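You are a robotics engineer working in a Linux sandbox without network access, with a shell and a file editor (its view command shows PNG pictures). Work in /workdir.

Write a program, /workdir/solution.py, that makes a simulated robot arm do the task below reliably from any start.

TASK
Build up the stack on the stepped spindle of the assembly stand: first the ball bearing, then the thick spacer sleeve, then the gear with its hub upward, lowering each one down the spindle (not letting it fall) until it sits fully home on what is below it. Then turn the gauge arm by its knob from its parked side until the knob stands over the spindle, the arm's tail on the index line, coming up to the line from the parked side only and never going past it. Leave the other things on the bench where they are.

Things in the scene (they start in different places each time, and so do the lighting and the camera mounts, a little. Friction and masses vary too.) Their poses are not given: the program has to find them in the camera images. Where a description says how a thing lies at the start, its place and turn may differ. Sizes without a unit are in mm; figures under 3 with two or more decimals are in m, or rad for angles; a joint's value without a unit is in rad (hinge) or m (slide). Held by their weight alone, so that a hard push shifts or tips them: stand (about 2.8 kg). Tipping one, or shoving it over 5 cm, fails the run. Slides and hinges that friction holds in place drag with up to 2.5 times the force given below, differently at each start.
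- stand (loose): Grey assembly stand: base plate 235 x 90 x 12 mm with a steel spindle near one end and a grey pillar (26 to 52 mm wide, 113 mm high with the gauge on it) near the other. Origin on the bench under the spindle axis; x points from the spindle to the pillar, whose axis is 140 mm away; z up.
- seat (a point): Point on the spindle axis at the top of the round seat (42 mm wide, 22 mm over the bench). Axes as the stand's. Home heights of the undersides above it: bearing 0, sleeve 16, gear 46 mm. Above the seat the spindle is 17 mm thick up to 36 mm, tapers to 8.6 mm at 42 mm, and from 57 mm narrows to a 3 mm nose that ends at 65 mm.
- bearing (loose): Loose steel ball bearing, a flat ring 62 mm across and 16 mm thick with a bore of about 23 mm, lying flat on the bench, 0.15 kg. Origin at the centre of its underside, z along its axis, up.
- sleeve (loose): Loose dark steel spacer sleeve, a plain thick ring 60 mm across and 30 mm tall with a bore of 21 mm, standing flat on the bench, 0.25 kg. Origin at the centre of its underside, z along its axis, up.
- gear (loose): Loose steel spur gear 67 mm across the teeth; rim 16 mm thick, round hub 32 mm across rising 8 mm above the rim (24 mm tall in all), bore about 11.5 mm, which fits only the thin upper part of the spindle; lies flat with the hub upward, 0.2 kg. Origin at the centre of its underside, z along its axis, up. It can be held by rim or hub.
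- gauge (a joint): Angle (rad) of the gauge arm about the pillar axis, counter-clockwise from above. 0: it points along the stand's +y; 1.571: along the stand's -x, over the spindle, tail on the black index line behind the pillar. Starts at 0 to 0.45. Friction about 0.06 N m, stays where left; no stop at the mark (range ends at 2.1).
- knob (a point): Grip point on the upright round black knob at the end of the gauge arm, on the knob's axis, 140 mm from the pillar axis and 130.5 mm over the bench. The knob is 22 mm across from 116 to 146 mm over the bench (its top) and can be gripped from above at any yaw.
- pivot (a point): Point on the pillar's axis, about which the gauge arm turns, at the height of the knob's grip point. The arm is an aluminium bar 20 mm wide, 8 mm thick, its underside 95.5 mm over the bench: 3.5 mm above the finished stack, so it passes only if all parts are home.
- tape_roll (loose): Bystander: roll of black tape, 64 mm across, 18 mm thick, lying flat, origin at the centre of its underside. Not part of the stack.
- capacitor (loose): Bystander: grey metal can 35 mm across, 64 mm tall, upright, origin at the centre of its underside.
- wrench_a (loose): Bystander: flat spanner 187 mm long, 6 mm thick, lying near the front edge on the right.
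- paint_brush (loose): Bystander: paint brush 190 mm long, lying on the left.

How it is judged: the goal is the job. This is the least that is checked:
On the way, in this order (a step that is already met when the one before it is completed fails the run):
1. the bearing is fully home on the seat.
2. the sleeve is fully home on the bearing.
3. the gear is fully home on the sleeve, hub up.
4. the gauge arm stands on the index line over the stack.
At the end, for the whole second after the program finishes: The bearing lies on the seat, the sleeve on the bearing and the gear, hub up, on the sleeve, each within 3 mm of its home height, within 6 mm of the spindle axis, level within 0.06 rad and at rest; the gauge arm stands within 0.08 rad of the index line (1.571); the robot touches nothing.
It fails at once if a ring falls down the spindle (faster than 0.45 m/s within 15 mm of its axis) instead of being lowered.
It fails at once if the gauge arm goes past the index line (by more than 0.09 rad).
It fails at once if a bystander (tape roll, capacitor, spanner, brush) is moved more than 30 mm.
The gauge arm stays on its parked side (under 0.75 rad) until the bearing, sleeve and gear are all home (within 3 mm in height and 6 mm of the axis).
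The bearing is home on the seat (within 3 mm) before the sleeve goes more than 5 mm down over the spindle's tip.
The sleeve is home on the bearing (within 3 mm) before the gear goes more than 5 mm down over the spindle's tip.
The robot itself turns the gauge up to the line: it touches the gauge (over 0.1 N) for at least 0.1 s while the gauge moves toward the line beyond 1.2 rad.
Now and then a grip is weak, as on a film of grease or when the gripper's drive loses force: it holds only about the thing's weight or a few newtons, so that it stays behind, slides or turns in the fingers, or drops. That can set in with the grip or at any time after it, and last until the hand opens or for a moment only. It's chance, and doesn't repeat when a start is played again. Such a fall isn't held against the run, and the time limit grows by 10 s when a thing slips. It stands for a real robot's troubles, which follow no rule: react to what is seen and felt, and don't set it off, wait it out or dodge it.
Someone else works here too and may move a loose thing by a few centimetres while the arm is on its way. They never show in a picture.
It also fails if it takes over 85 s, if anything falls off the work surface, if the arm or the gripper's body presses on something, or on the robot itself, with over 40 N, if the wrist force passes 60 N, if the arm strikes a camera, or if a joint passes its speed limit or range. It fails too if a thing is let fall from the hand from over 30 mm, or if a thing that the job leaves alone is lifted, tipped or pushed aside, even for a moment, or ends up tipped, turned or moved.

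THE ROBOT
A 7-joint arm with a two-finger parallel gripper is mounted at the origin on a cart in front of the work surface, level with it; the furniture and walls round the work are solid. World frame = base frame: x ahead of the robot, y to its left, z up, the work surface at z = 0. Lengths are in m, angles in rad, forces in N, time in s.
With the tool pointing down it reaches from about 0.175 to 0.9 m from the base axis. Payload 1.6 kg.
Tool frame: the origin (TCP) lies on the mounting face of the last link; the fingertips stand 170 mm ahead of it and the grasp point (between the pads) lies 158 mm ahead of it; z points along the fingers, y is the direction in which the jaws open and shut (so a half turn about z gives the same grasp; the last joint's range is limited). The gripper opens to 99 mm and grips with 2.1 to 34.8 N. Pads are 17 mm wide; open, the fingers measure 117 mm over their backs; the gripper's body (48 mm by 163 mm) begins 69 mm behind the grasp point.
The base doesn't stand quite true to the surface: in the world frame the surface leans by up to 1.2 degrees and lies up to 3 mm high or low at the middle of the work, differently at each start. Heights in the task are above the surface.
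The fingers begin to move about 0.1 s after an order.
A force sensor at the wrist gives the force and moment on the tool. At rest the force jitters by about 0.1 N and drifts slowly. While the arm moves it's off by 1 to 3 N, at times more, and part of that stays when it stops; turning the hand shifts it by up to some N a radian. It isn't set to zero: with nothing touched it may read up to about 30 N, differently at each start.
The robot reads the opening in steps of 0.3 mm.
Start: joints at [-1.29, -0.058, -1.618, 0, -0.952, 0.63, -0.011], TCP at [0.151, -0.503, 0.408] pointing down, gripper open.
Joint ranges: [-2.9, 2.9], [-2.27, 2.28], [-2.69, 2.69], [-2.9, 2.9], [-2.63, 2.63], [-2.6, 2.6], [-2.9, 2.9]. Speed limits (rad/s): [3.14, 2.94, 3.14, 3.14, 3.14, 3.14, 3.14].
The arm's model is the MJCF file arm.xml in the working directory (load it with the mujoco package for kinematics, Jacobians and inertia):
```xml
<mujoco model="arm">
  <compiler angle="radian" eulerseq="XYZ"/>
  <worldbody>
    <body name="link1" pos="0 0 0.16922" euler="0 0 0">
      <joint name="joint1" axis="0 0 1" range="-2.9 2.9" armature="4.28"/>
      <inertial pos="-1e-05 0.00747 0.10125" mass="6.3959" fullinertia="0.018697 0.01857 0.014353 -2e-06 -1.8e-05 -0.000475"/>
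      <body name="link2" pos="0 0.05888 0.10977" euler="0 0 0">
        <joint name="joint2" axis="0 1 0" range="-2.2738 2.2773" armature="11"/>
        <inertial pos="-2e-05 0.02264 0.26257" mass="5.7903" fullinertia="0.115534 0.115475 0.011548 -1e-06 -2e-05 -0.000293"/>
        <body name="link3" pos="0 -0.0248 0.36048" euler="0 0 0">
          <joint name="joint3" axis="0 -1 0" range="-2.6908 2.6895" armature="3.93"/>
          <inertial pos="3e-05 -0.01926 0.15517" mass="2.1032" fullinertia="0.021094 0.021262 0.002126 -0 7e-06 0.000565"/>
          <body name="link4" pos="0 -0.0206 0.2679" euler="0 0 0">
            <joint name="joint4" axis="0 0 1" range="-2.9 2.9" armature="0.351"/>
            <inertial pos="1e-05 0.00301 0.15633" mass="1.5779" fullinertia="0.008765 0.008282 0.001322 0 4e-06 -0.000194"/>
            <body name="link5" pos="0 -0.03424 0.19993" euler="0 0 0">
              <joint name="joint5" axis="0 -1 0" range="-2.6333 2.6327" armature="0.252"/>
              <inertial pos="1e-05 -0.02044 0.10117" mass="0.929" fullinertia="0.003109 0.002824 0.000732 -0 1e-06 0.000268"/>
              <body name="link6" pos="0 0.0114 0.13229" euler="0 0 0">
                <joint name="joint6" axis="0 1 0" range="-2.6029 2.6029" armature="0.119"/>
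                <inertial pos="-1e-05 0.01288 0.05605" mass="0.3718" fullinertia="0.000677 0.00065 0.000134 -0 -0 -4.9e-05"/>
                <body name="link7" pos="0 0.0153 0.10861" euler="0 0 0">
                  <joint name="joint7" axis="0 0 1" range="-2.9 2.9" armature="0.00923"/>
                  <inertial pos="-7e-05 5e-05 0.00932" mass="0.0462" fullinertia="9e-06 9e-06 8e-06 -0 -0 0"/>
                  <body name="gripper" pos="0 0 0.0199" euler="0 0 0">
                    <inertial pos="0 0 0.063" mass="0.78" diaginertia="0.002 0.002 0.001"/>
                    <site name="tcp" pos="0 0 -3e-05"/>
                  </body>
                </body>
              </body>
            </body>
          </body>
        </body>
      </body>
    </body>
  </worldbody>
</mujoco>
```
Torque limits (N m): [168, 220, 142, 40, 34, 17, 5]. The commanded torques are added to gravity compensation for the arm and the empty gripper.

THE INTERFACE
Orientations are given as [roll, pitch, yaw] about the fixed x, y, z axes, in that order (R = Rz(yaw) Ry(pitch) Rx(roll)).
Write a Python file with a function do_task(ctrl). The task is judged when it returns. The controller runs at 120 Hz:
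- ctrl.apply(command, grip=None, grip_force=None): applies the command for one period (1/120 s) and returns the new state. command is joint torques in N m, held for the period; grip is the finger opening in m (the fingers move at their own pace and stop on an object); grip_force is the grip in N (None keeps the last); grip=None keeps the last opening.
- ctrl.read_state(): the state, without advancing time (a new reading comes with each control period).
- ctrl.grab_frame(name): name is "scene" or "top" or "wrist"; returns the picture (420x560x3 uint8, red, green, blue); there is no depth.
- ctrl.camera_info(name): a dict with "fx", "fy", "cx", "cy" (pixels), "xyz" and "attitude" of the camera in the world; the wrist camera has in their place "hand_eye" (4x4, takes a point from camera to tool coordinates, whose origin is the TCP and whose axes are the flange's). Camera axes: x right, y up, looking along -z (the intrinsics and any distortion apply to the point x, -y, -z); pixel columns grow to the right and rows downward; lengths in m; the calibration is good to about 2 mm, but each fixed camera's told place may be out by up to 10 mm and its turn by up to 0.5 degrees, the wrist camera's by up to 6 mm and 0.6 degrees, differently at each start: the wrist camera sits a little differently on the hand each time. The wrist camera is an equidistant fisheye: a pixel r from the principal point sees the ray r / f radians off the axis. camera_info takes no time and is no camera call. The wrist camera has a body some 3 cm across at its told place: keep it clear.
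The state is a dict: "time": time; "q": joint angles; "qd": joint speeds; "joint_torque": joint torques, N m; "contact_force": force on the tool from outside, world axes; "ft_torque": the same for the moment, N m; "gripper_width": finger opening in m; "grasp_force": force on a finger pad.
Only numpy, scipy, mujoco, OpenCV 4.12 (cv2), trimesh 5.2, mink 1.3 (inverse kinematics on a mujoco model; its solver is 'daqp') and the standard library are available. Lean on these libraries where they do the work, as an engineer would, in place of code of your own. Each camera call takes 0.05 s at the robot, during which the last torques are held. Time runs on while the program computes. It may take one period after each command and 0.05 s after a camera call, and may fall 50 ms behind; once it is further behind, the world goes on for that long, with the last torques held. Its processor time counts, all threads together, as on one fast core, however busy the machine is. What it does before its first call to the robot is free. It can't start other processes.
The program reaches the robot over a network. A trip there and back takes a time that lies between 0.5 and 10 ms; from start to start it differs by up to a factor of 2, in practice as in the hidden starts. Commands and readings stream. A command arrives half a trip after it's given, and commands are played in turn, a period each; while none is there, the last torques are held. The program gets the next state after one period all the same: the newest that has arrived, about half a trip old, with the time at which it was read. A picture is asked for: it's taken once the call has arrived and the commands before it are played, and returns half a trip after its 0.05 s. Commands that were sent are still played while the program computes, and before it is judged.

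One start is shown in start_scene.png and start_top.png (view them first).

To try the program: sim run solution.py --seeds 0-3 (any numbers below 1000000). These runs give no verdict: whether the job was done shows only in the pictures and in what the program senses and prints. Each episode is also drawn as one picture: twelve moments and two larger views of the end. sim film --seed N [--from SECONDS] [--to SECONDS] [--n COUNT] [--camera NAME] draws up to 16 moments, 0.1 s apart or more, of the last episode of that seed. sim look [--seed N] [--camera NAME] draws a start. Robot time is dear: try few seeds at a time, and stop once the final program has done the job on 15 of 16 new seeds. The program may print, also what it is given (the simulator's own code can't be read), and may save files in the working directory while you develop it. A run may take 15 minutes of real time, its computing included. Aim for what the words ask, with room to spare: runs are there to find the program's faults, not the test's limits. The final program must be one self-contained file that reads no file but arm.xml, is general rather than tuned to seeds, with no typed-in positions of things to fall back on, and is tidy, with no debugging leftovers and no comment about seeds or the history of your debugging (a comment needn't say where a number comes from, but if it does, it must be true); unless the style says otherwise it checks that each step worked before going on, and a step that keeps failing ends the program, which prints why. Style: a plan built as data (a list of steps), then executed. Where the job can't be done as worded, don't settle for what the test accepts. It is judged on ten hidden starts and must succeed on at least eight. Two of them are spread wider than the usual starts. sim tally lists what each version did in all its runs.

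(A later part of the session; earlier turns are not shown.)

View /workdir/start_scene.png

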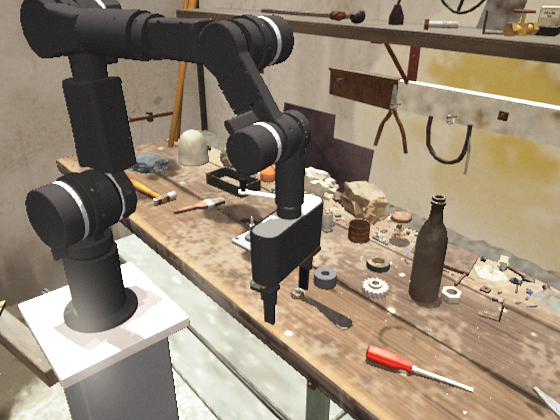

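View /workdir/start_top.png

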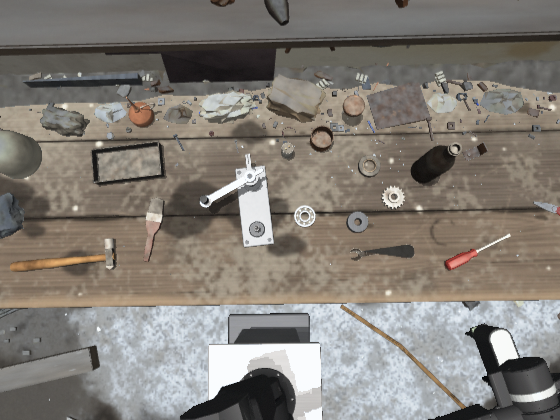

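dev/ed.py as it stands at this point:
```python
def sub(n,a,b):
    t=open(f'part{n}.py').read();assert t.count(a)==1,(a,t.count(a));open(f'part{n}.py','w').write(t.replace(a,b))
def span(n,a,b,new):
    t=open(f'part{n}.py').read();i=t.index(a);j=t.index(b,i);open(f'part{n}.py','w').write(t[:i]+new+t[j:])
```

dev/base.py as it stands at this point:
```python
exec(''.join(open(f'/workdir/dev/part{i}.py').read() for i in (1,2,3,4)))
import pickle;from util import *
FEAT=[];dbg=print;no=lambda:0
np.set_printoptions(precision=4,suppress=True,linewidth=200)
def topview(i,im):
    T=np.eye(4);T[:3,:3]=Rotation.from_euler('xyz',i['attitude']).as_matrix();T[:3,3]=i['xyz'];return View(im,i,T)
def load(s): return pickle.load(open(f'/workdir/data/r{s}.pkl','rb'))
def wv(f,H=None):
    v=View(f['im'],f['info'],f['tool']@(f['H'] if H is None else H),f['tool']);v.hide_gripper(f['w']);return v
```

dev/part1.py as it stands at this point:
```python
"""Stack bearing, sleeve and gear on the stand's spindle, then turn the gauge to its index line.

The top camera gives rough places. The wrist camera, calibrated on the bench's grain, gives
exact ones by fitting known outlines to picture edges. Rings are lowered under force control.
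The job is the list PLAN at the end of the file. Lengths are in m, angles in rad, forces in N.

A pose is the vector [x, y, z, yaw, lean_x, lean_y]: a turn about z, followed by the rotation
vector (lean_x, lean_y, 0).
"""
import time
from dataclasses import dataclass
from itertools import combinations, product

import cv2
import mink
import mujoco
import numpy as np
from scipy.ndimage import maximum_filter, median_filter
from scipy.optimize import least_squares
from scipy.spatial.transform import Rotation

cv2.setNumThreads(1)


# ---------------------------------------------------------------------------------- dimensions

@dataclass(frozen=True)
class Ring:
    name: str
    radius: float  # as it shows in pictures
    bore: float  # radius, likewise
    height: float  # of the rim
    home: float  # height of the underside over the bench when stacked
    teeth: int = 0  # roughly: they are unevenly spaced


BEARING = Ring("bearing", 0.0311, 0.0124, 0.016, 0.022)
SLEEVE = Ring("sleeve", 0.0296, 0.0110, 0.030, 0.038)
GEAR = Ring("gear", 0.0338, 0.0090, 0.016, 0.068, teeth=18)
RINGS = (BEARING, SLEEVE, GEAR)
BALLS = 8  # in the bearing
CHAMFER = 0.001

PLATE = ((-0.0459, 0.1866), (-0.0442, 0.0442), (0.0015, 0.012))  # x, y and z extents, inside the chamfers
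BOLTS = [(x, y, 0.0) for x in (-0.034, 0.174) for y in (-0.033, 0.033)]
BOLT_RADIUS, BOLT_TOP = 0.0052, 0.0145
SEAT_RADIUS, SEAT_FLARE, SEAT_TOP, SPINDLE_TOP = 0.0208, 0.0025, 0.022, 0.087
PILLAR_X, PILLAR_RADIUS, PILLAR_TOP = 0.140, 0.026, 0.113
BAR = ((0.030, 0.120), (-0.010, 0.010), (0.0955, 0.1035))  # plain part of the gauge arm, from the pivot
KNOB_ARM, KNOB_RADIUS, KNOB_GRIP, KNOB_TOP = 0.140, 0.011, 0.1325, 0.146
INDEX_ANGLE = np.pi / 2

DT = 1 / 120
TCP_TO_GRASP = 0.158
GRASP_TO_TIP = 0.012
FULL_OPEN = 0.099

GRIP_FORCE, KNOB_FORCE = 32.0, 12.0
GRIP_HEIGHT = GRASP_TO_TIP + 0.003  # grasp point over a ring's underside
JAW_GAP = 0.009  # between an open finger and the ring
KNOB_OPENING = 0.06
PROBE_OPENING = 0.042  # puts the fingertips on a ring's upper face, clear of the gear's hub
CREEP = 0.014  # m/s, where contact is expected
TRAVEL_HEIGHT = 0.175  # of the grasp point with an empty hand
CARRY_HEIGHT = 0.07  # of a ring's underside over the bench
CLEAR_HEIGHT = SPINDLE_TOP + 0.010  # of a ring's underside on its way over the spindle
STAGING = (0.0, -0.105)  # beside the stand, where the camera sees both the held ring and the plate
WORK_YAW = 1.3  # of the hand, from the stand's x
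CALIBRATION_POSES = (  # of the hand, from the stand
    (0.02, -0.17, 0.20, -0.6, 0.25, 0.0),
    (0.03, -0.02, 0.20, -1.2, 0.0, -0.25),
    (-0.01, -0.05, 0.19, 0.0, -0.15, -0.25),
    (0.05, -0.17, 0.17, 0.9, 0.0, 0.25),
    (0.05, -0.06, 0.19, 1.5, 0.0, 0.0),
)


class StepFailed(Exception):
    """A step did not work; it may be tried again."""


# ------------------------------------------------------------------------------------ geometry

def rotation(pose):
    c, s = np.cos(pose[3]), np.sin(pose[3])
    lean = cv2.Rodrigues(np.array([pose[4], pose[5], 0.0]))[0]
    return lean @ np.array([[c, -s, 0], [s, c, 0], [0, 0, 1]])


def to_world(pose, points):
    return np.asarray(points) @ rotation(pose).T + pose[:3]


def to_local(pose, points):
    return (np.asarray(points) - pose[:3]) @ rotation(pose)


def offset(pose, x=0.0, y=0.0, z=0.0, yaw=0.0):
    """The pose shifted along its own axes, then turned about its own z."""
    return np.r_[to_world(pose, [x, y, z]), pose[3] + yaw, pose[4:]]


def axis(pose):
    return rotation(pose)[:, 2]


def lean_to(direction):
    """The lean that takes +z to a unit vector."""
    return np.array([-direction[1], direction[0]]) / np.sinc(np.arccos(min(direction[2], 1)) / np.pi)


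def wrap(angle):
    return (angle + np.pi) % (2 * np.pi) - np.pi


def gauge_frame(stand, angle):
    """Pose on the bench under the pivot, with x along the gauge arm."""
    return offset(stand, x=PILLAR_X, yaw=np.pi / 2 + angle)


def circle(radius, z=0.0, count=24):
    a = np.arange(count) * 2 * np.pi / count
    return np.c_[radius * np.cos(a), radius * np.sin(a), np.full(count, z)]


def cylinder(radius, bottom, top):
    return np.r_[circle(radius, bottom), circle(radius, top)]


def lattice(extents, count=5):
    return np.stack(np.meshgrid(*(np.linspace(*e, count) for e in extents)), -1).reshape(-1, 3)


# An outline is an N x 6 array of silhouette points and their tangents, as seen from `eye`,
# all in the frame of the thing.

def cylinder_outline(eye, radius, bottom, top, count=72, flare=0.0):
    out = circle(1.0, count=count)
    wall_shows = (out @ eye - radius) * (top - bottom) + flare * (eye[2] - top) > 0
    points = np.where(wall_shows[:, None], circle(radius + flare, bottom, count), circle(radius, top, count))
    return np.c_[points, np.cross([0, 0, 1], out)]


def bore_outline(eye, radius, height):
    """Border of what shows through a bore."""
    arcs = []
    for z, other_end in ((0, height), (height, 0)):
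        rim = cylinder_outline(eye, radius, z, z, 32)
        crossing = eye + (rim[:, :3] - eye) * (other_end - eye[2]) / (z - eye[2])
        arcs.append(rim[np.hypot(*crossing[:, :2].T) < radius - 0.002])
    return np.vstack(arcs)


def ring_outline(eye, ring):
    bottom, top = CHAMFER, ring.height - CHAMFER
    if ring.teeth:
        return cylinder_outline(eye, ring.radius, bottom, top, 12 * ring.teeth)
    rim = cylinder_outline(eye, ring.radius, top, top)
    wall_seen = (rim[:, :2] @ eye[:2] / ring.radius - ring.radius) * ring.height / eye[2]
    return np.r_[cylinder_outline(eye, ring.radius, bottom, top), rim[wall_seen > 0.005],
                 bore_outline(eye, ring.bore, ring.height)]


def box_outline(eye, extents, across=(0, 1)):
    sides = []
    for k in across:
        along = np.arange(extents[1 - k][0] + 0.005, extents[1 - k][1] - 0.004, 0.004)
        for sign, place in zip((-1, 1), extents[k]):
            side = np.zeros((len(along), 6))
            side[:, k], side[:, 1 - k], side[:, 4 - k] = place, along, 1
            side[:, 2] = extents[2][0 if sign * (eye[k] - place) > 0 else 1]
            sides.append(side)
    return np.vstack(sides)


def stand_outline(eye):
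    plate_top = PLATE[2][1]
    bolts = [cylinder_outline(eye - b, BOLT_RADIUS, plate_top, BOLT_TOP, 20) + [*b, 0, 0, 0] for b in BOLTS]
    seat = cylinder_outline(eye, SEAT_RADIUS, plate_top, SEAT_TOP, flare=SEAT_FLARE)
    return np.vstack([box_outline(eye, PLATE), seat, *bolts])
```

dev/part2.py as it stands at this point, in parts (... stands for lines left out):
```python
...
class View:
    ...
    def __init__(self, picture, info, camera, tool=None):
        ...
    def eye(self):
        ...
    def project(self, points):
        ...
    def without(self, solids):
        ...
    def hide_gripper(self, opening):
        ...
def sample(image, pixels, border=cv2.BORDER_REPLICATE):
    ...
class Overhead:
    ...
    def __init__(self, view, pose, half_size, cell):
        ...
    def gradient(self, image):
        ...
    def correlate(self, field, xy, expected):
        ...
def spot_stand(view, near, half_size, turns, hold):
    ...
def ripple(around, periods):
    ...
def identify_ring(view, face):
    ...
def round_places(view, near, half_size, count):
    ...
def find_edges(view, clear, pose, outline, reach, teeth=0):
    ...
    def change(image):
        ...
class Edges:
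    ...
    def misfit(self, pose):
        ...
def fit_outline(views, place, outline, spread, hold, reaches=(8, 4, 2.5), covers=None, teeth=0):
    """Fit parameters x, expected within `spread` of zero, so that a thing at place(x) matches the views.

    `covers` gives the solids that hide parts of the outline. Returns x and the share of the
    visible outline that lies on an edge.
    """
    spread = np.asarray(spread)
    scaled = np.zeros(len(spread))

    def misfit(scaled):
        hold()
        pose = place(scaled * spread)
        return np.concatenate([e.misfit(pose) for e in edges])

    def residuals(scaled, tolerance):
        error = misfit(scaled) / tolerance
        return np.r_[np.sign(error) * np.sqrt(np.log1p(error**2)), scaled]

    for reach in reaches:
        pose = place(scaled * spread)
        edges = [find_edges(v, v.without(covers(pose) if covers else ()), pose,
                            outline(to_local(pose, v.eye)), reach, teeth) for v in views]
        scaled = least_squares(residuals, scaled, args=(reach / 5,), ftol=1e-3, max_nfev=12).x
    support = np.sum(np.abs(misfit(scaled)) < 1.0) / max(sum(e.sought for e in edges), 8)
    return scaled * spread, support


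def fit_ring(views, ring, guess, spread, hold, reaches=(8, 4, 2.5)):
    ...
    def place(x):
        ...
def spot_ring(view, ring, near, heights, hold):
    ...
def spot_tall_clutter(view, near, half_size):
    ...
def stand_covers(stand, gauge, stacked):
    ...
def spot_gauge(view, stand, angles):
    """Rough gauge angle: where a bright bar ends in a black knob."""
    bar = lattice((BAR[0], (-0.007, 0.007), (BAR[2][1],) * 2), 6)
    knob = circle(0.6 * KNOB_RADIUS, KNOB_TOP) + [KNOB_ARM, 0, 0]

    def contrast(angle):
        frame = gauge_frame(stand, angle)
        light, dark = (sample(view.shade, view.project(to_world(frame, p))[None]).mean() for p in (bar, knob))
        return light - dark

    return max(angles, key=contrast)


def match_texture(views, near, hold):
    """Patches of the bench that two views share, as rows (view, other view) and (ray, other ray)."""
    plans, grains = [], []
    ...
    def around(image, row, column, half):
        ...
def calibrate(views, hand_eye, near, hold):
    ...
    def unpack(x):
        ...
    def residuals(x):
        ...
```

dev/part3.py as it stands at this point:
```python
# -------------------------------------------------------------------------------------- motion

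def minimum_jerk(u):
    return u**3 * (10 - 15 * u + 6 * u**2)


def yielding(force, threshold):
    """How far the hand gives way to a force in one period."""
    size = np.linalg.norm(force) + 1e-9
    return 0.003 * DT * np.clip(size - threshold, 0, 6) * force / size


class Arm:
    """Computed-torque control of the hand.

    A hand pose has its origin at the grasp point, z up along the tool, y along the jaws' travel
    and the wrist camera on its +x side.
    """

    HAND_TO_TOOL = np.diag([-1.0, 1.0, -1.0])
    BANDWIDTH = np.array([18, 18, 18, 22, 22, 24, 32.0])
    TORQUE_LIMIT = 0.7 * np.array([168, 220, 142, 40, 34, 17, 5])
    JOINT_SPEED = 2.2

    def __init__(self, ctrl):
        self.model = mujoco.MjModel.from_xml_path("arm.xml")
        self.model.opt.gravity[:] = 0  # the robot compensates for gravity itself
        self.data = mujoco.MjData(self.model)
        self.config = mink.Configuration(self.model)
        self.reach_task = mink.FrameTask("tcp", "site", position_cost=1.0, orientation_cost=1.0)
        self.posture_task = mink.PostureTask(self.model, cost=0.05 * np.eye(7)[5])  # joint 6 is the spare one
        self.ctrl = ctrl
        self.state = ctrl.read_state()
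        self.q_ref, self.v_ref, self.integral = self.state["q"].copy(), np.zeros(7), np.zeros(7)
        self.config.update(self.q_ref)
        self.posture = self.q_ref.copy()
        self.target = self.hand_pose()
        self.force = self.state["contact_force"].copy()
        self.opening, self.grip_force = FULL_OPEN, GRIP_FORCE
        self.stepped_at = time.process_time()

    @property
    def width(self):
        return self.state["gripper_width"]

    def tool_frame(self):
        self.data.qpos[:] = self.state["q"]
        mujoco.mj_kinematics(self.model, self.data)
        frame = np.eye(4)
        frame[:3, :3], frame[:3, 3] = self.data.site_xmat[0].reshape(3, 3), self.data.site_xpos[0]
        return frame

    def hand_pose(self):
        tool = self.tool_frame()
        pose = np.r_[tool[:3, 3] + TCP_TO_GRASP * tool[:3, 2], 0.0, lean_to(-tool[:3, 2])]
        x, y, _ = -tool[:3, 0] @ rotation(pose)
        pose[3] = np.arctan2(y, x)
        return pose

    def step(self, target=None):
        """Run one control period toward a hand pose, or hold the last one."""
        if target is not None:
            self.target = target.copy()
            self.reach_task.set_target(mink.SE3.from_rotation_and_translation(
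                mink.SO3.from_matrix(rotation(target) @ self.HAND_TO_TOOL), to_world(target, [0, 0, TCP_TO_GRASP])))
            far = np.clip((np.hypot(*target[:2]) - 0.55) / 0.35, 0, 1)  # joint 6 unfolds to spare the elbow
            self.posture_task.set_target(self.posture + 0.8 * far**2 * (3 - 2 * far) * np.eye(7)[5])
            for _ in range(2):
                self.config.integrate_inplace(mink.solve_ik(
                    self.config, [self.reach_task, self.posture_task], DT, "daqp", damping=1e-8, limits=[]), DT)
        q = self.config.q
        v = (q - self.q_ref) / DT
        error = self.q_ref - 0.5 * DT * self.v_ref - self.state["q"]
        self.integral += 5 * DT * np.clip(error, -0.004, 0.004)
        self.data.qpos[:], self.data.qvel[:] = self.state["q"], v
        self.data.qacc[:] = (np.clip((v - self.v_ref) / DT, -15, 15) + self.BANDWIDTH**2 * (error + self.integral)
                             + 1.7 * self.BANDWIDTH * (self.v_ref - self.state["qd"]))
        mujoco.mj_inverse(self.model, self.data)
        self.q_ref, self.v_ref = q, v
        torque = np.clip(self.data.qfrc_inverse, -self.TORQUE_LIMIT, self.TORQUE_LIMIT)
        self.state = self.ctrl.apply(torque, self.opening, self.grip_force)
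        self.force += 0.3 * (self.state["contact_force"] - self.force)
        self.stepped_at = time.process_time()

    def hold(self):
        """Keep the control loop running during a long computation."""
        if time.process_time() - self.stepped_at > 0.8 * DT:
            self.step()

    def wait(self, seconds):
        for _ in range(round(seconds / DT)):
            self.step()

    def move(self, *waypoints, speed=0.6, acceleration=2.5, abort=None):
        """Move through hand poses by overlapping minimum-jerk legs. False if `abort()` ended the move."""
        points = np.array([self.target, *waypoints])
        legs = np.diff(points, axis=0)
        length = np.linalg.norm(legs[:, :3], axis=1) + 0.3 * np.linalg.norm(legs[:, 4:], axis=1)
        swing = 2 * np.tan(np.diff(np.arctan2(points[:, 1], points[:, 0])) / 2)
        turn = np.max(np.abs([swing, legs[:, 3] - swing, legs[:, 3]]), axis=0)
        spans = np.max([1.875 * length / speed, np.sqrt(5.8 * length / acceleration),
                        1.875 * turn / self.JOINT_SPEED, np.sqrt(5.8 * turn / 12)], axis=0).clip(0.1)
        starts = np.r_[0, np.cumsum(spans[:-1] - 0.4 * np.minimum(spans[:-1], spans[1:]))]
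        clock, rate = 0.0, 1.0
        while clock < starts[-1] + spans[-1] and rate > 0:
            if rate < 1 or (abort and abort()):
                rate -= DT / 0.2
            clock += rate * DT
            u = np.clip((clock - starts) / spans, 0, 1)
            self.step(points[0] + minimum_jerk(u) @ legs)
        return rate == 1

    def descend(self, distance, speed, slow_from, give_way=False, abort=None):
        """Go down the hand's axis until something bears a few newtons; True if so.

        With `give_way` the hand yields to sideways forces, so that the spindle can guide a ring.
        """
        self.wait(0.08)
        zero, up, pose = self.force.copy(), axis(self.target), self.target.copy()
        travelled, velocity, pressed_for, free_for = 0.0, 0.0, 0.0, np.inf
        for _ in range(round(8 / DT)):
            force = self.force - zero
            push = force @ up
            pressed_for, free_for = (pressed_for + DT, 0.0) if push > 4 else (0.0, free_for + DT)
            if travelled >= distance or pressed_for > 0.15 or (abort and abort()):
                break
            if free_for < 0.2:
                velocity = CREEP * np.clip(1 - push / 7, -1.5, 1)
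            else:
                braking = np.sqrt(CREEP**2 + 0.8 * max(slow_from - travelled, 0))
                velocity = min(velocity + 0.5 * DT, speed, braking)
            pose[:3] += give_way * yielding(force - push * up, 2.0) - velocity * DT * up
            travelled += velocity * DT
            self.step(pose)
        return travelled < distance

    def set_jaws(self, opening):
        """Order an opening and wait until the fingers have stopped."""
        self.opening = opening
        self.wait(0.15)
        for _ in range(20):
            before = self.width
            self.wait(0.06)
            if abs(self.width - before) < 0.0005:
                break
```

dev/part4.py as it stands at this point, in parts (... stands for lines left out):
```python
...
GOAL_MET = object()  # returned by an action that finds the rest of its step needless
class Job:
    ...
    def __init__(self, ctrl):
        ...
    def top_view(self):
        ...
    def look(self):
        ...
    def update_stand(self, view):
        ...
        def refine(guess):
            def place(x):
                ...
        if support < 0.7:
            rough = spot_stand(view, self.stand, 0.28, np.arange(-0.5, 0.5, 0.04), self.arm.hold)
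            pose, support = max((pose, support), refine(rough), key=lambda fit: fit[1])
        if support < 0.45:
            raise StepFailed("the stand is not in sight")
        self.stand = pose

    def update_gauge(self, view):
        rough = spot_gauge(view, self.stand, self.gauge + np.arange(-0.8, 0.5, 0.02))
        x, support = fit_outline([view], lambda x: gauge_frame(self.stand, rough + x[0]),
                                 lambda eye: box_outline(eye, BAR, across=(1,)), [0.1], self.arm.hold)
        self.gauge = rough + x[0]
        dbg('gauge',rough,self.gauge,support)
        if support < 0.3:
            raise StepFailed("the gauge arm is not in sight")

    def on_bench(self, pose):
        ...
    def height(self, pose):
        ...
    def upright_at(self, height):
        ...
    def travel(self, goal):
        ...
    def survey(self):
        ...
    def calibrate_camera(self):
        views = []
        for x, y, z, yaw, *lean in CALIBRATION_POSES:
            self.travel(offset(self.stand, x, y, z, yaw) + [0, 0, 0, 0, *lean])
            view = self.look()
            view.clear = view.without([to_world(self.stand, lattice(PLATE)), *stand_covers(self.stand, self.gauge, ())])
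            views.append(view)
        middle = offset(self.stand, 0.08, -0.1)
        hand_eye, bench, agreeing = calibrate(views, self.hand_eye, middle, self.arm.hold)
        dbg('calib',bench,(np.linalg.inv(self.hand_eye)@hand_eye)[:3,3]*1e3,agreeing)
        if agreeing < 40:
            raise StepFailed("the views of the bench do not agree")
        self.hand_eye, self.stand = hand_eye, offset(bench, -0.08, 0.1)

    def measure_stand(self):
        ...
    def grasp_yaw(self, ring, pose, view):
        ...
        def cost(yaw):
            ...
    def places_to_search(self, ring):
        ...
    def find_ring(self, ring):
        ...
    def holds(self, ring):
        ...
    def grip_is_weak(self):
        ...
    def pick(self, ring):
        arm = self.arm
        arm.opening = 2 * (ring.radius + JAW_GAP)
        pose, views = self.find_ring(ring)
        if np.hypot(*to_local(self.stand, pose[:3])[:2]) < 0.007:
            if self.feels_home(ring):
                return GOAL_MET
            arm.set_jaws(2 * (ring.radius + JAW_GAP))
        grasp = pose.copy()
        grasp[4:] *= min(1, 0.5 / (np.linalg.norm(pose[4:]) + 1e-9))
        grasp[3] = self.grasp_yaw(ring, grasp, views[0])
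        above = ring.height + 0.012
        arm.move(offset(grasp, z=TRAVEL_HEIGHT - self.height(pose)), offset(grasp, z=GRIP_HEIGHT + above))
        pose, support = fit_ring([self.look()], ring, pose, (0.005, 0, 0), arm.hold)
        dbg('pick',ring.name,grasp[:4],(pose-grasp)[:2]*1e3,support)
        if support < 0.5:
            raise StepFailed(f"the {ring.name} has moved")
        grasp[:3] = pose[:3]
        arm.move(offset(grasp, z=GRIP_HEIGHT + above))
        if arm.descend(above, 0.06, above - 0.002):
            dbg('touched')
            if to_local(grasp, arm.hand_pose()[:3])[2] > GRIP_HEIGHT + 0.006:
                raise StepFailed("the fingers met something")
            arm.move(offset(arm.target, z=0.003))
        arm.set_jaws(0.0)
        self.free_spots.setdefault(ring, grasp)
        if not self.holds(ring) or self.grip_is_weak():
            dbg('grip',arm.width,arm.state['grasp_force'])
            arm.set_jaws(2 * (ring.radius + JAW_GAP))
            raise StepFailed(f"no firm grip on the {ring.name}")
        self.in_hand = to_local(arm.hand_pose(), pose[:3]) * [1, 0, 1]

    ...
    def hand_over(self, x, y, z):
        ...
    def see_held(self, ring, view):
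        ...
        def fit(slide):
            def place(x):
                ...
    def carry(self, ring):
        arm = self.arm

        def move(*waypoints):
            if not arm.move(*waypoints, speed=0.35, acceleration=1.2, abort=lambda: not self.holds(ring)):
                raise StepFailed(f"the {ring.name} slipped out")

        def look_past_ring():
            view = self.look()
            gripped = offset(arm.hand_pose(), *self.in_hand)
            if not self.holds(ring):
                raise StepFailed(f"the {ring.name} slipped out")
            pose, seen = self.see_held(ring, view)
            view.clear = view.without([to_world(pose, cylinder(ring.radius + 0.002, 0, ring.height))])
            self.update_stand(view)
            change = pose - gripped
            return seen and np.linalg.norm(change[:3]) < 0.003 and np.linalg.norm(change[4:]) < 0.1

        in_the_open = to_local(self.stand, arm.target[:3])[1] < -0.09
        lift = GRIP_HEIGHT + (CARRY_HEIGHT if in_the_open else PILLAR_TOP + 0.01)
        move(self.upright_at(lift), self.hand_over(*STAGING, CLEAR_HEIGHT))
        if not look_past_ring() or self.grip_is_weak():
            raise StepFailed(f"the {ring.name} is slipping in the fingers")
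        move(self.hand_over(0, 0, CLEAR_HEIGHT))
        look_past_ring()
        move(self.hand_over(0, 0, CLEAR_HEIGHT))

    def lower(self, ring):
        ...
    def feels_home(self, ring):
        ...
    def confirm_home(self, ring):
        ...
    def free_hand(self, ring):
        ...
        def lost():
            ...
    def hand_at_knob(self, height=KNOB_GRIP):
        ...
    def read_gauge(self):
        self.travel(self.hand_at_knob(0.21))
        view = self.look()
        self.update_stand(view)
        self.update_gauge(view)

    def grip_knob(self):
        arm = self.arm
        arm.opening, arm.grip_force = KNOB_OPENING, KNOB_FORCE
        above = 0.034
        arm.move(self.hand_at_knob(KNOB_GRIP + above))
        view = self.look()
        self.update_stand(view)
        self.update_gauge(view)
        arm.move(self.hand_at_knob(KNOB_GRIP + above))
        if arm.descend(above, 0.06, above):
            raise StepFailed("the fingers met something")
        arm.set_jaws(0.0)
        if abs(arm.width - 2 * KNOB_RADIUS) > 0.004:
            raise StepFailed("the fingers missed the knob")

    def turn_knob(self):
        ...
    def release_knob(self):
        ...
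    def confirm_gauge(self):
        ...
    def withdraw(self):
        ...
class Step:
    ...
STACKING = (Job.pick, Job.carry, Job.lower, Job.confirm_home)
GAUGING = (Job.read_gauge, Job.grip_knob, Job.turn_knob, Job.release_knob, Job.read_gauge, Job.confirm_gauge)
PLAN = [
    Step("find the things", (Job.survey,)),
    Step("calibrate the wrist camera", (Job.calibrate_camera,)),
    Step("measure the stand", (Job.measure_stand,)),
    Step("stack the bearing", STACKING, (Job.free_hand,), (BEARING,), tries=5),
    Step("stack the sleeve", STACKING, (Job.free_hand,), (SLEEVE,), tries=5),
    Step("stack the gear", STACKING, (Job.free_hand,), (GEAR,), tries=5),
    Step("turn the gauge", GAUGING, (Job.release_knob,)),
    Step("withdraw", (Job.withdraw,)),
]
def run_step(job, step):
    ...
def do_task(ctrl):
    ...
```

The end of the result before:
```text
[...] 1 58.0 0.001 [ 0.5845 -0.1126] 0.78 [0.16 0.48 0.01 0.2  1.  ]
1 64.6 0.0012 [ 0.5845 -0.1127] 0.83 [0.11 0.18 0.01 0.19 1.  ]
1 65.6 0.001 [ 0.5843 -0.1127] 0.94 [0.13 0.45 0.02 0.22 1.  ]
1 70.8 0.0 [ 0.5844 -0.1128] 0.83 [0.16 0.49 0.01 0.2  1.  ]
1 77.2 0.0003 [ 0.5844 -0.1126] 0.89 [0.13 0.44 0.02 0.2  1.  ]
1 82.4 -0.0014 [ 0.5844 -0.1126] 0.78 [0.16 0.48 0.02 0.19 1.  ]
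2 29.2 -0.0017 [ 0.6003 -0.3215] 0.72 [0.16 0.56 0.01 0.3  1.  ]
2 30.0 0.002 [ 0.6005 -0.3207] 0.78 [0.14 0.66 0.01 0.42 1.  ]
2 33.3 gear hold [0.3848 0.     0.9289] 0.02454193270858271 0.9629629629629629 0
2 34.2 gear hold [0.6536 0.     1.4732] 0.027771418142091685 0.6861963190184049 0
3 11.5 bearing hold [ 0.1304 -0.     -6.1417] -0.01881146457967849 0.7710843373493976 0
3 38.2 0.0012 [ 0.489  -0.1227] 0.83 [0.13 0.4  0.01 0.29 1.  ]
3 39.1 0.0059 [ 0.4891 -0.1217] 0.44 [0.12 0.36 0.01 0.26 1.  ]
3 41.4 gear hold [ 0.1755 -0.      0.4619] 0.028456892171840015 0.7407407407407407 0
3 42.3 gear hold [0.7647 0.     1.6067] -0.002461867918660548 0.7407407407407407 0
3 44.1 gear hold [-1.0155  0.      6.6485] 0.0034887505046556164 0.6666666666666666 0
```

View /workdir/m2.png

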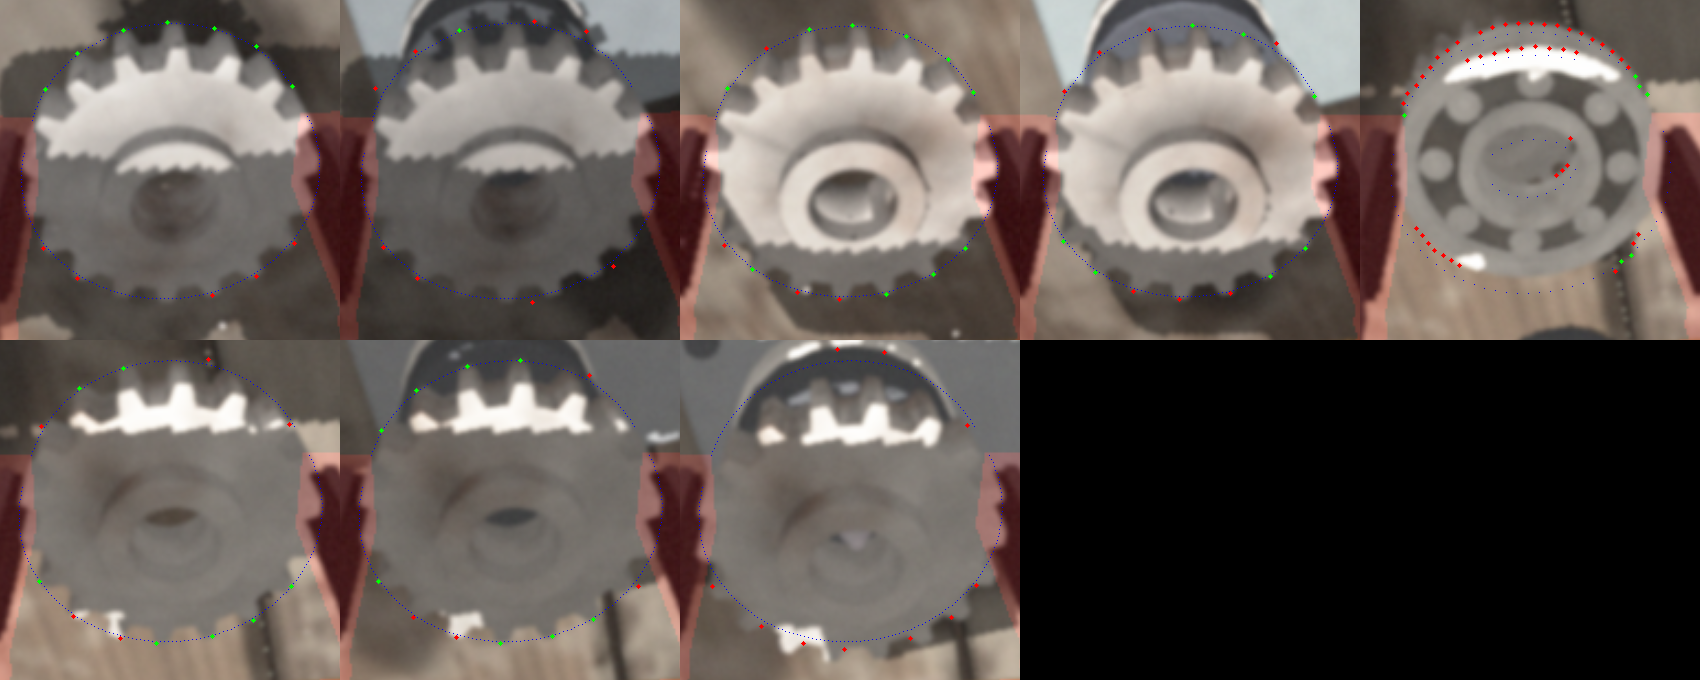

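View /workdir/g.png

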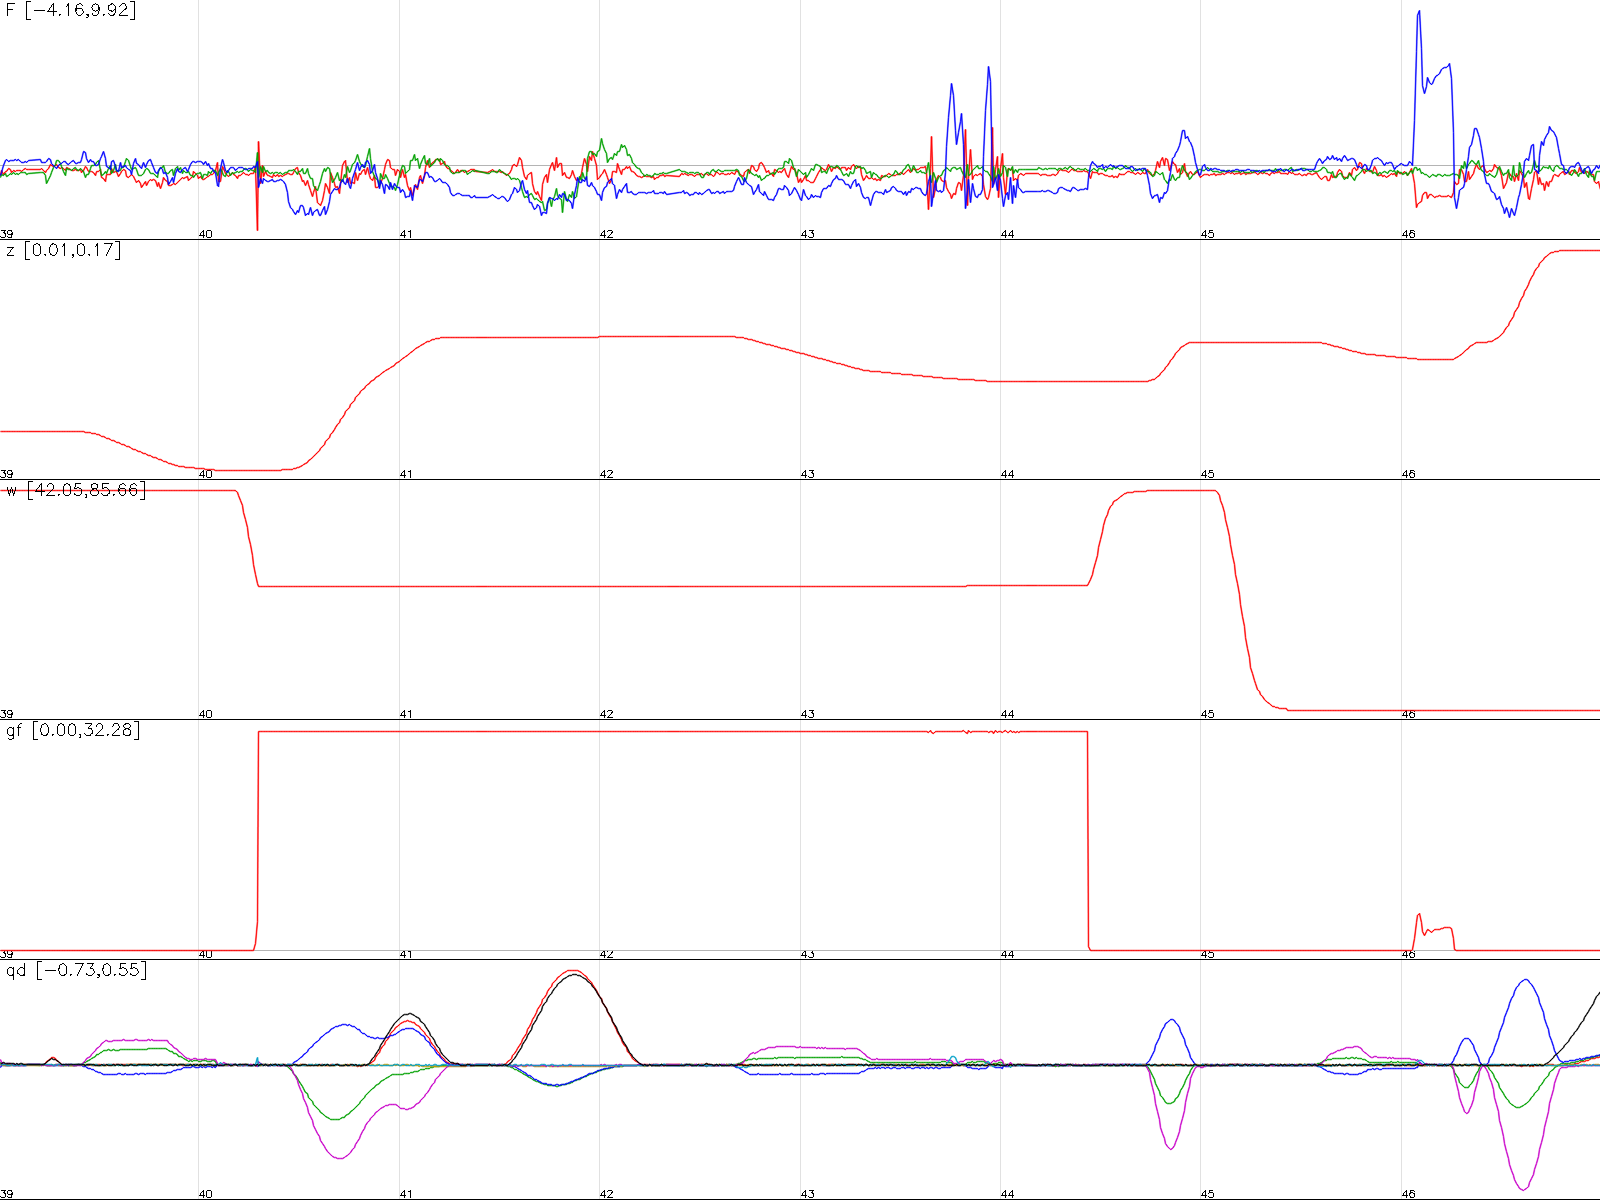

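```bash
cd /workdir/dev; python - <<'E'
from ed import *
sub(1,"0.0338, 0.0090","0.0341, 0.0090");sub(1,"SPINDLE_TOP + 0.010","SPINDLE_TOP + 0.014")
sub(1,"KNOB_ARM, KNOB_RADIUS, KNOB_GRIP, KNOB_TOP = 0.140, 0.011, 0.1325, 0.146","KNOB_ARM, KNOB_RADIUS = 0.140, 0.011\nKNOB_BOTTOM, KNOB_GRIP, KNOB_TOP = 0.116, 0.1325, 0.146")
t=open('part1.py').read()+'''def gauge_outline(eye):
    knob = cylinder_outline(eye - [KNOB_ARM, 0, 0], KNOB_RADIUS, KNOB_BOTTOM, KNOB_TOP - CHAMFER, 48)
    return np.r_[box_outline(eye, BAR, across=(1,)), knob + [KNOB_ARM, 0, 0, 0, 0, 0]]


''';open('part1.py','w').write(t)
sub(2,"np.abs(misfit(scaled)) < 1.0)","np.abs(misfit(scaled)) < (1.5 if teeth else 1.0))")
sub(3,"            if travelled >= distance or pressed_for > 0.15 or","            patience = 0.02 if travelled > slow_from else 0.15\n            if travelled >= distance or pressed_for > patience or")
sub(3,"        With `give_way` the hand yields to sideways forces, so that the spindle can guide a ring.","        Contact is expected beyond `slow_from`. With `give_way` the hand yields to sideways forces,\n        so that the spindle can guide a ring.")
span(4,"        pose, support = fit_ring([self.look()]","        grasp[:3] = pose",'''        view = self.look()
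        seen, support = fit_ring([view], ring, pose, (0.005, 0, 0), arm.hold)
        dbg('pick',ring.name,grasp[:4],(seen-grasp)[:2]*1e3,support)
        if support < 0.4 or np.linalg.norm(seen[:2] - pose[:2]) > 0.003:
            raise StepFailed(f"the {ring.name} has moved")
        pose = (pose + seen) / 2
''')
sub(4,"        view = self.look()\n        seen, support = fit_ring([view]","        seen, support = fit_ring([self.look()]")
span(4,"        def look_past_ring","        in_the_open",'''        def aim_at_spindle(view):
            ring_body = cylinder(ring.radius + 0.002, -0.003, ring.height)
            view.clear = view.without([to_world(offset(arm.target, *self.in_hand), ring_body)])
            self.update_stand(view)
            move(self.hand_over(0, 0, CLEAR_HEIGHT))

''')
span(4,"        if not look_past_ring()","    def lower",'''        view = self.look()
        pose, seen = self.see_held(ring, view)
        change = pose - offset(arm.hand_pose(), *self.in_hand)
        if not seen or np.linalg.norm(change[:3]) > 0.0035 or np.linalg.norm(change[4:]) > 0.1 or self.grip_is_weak():
            raise StepFailed(f"the {ring.name} is slipping in the fingers")
        aim_at_spindle(view)
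        aim_at_spindle(self.look())

''')
sub(4,"self.gauge + np.arange(-0.8, 0.5, 0.02))","self.gauge + np.arange(-doubt, doubt, 0.02))")
sub(4,"def update_gauge(self, view):","def update_gauge(self, view, doubt):")
sub(4,"self.update_gauge(view)\n\n","self.update_gauge(view, 1.0)\n\n");sub(4,"self.update_gauge(view)\n","self.update_gauge(view, 0.01)\n")
sub(2,"    return max(angles, key=contrast)","    return max(np.clip(angles, -0.1, 2.1), key=contrast)")
E
python t9.py 0 2 3 | cut -c1-70
cat > t10.py <<'E'
from base import *
import sys
out=[]
class A: hold=staticmethod(no)
for s in map(int,sys.argv[1:]):
    F,L=load(s)
    for f,d in zip(F[-3:],(1,.01,1)):
        v=wv(f);j=Job.__new__(Job);j.arm=A();j.stand=f['stand'];j.gauge=f['gauge'];j.stacked=RINGS;j.update_stand(v);j.update_gauge(v,d)
        p=gauge_frame(j.stand,j.gauge);e=find_edges(v,v.clear,p,gauge_outline(to_local(p,v.eye)),3);o=cv2.resize(f['im'][...,::-1],None,fx=1.5,fy=1.5)
        for q,m in zip(e.pixels,e.misfit(p)): cv2.circle(o,tuple((q*1.5+.75).astype(int)),1,(0,255,0) if abs(m)<1 else (0,0,255),-1)
        out.append(o[:480,180:720])
mont(out,3)
E
python t10.py 0 2 3 | grep gauge
```

View /workdir/m.png

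```text
0 28.9 -0.0023 [ 0.4986 -0.3772] 0.89 [0.18 0.6  0.01 0.3  1.  ]
0 33.4 -0.0003 [ 0.4987 -0.3771] 0.83 [0.18 0.61 0.01 0.32 1.  ]
0 39.5 -0.0012 [ 0.4987 -0.3772] 0.89 [0.18 0.61 0.01 0.3  1.  ]
0 40.4 0.0011 [ 0.4985 -0.377 ] 0.78 [0.16 0.5  0.01 0.28 1.  ]
0 43.5 -0.0023 [ 0.4983 -0.377 ] 0.89 [0.18 0.6  0.01 0.28 1.  ]
0 48.2 -0.0012 [ 0.4983 -0.3768] 0.94 [0.18 0.6  0.01 0.27 1.  ]
0 55.4 -0.0021 [ 0.4984 -0.3771] 0.89 [0.18 0.61 0.01 0.26 1.  ]
0 57.2 0.0015 [ 0.4982 -0.3762] 0.94 [0.17 0.11 0.01 0.26 1.  ]
0 59.4 0.001 [ 0.4983 -0.3768] 0.78 [0.16 0.51 0.01 0.28 1.  ]
0 62.9 gear hold [-0.017 -0.     0.781] 0.013808192340014147 0.9689440
0 63.9 gear hold [0.731 0.    1.586] 0.04346667947313498 0.52173913043
2 29.2 -0.0041 [ 0.6004 -0.3214] 0.72 [0.16 0.56 0.01 0.3  1.  ]
2 30.0 0.0005 [ 0.6005 -0.321 ] 0.94 [0.14 0.65 0.01 0.42 1.  ]
2 33.3 gear hold [-0.1309  0.      0.1151] 0.016441508089541777 1.0370
2 34.2 gear hold [-0.0764  0.      0.1303] 0.03133130858054968 0.73170
3 11.5 bearing hold [ 0.1304 -0.     -6.1417] -0.01881146457967849 0.7
3 38.2 -0.0013 [ 0.4894 -0.1226] 0.72 [0.13 0.4  0.01 0.29 1.  ]
3 39.1 0.0046 [ 0.4891 -0.1222] 0.83 [0.12 0.36 0.01 0.26 1.  ]
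3 41.4 gear hold [-0.1546  0.     -0.0978] 0.016640540235065827 0.8388
3 42.3 gear hold [0.2622 0.     0.7736] -0.010480005885605522 0.883435
3 44.1 gear hold [-1.3943  0.      5.9848] -0.005032865164611715 0.690
gauge 0.360000000000001 0.36346484463494394 1.0
gauge 0.3535722644628292 0.3637395276854728 1.0
gauge 1.5607963267948977 1.5560908656911914 0.9523809523809523
gauge 0.30000000000000104 0.27061345861357794 0.9761904761904762
gauge 0.2605209653670214 0.2704669242245417 0.9047619047619048
gauge 1.5607963267948974 1.5568782654924564 0.3333333333333333
gauge 0.040000000000000924 0.03873529584846093 0.8809523809523809
gauge 0.02855070128497468 0.0395463084095703 0.8809523809523809
gauge 1.5607963267948974 1.5587888561699579 0.35714285714285715
```

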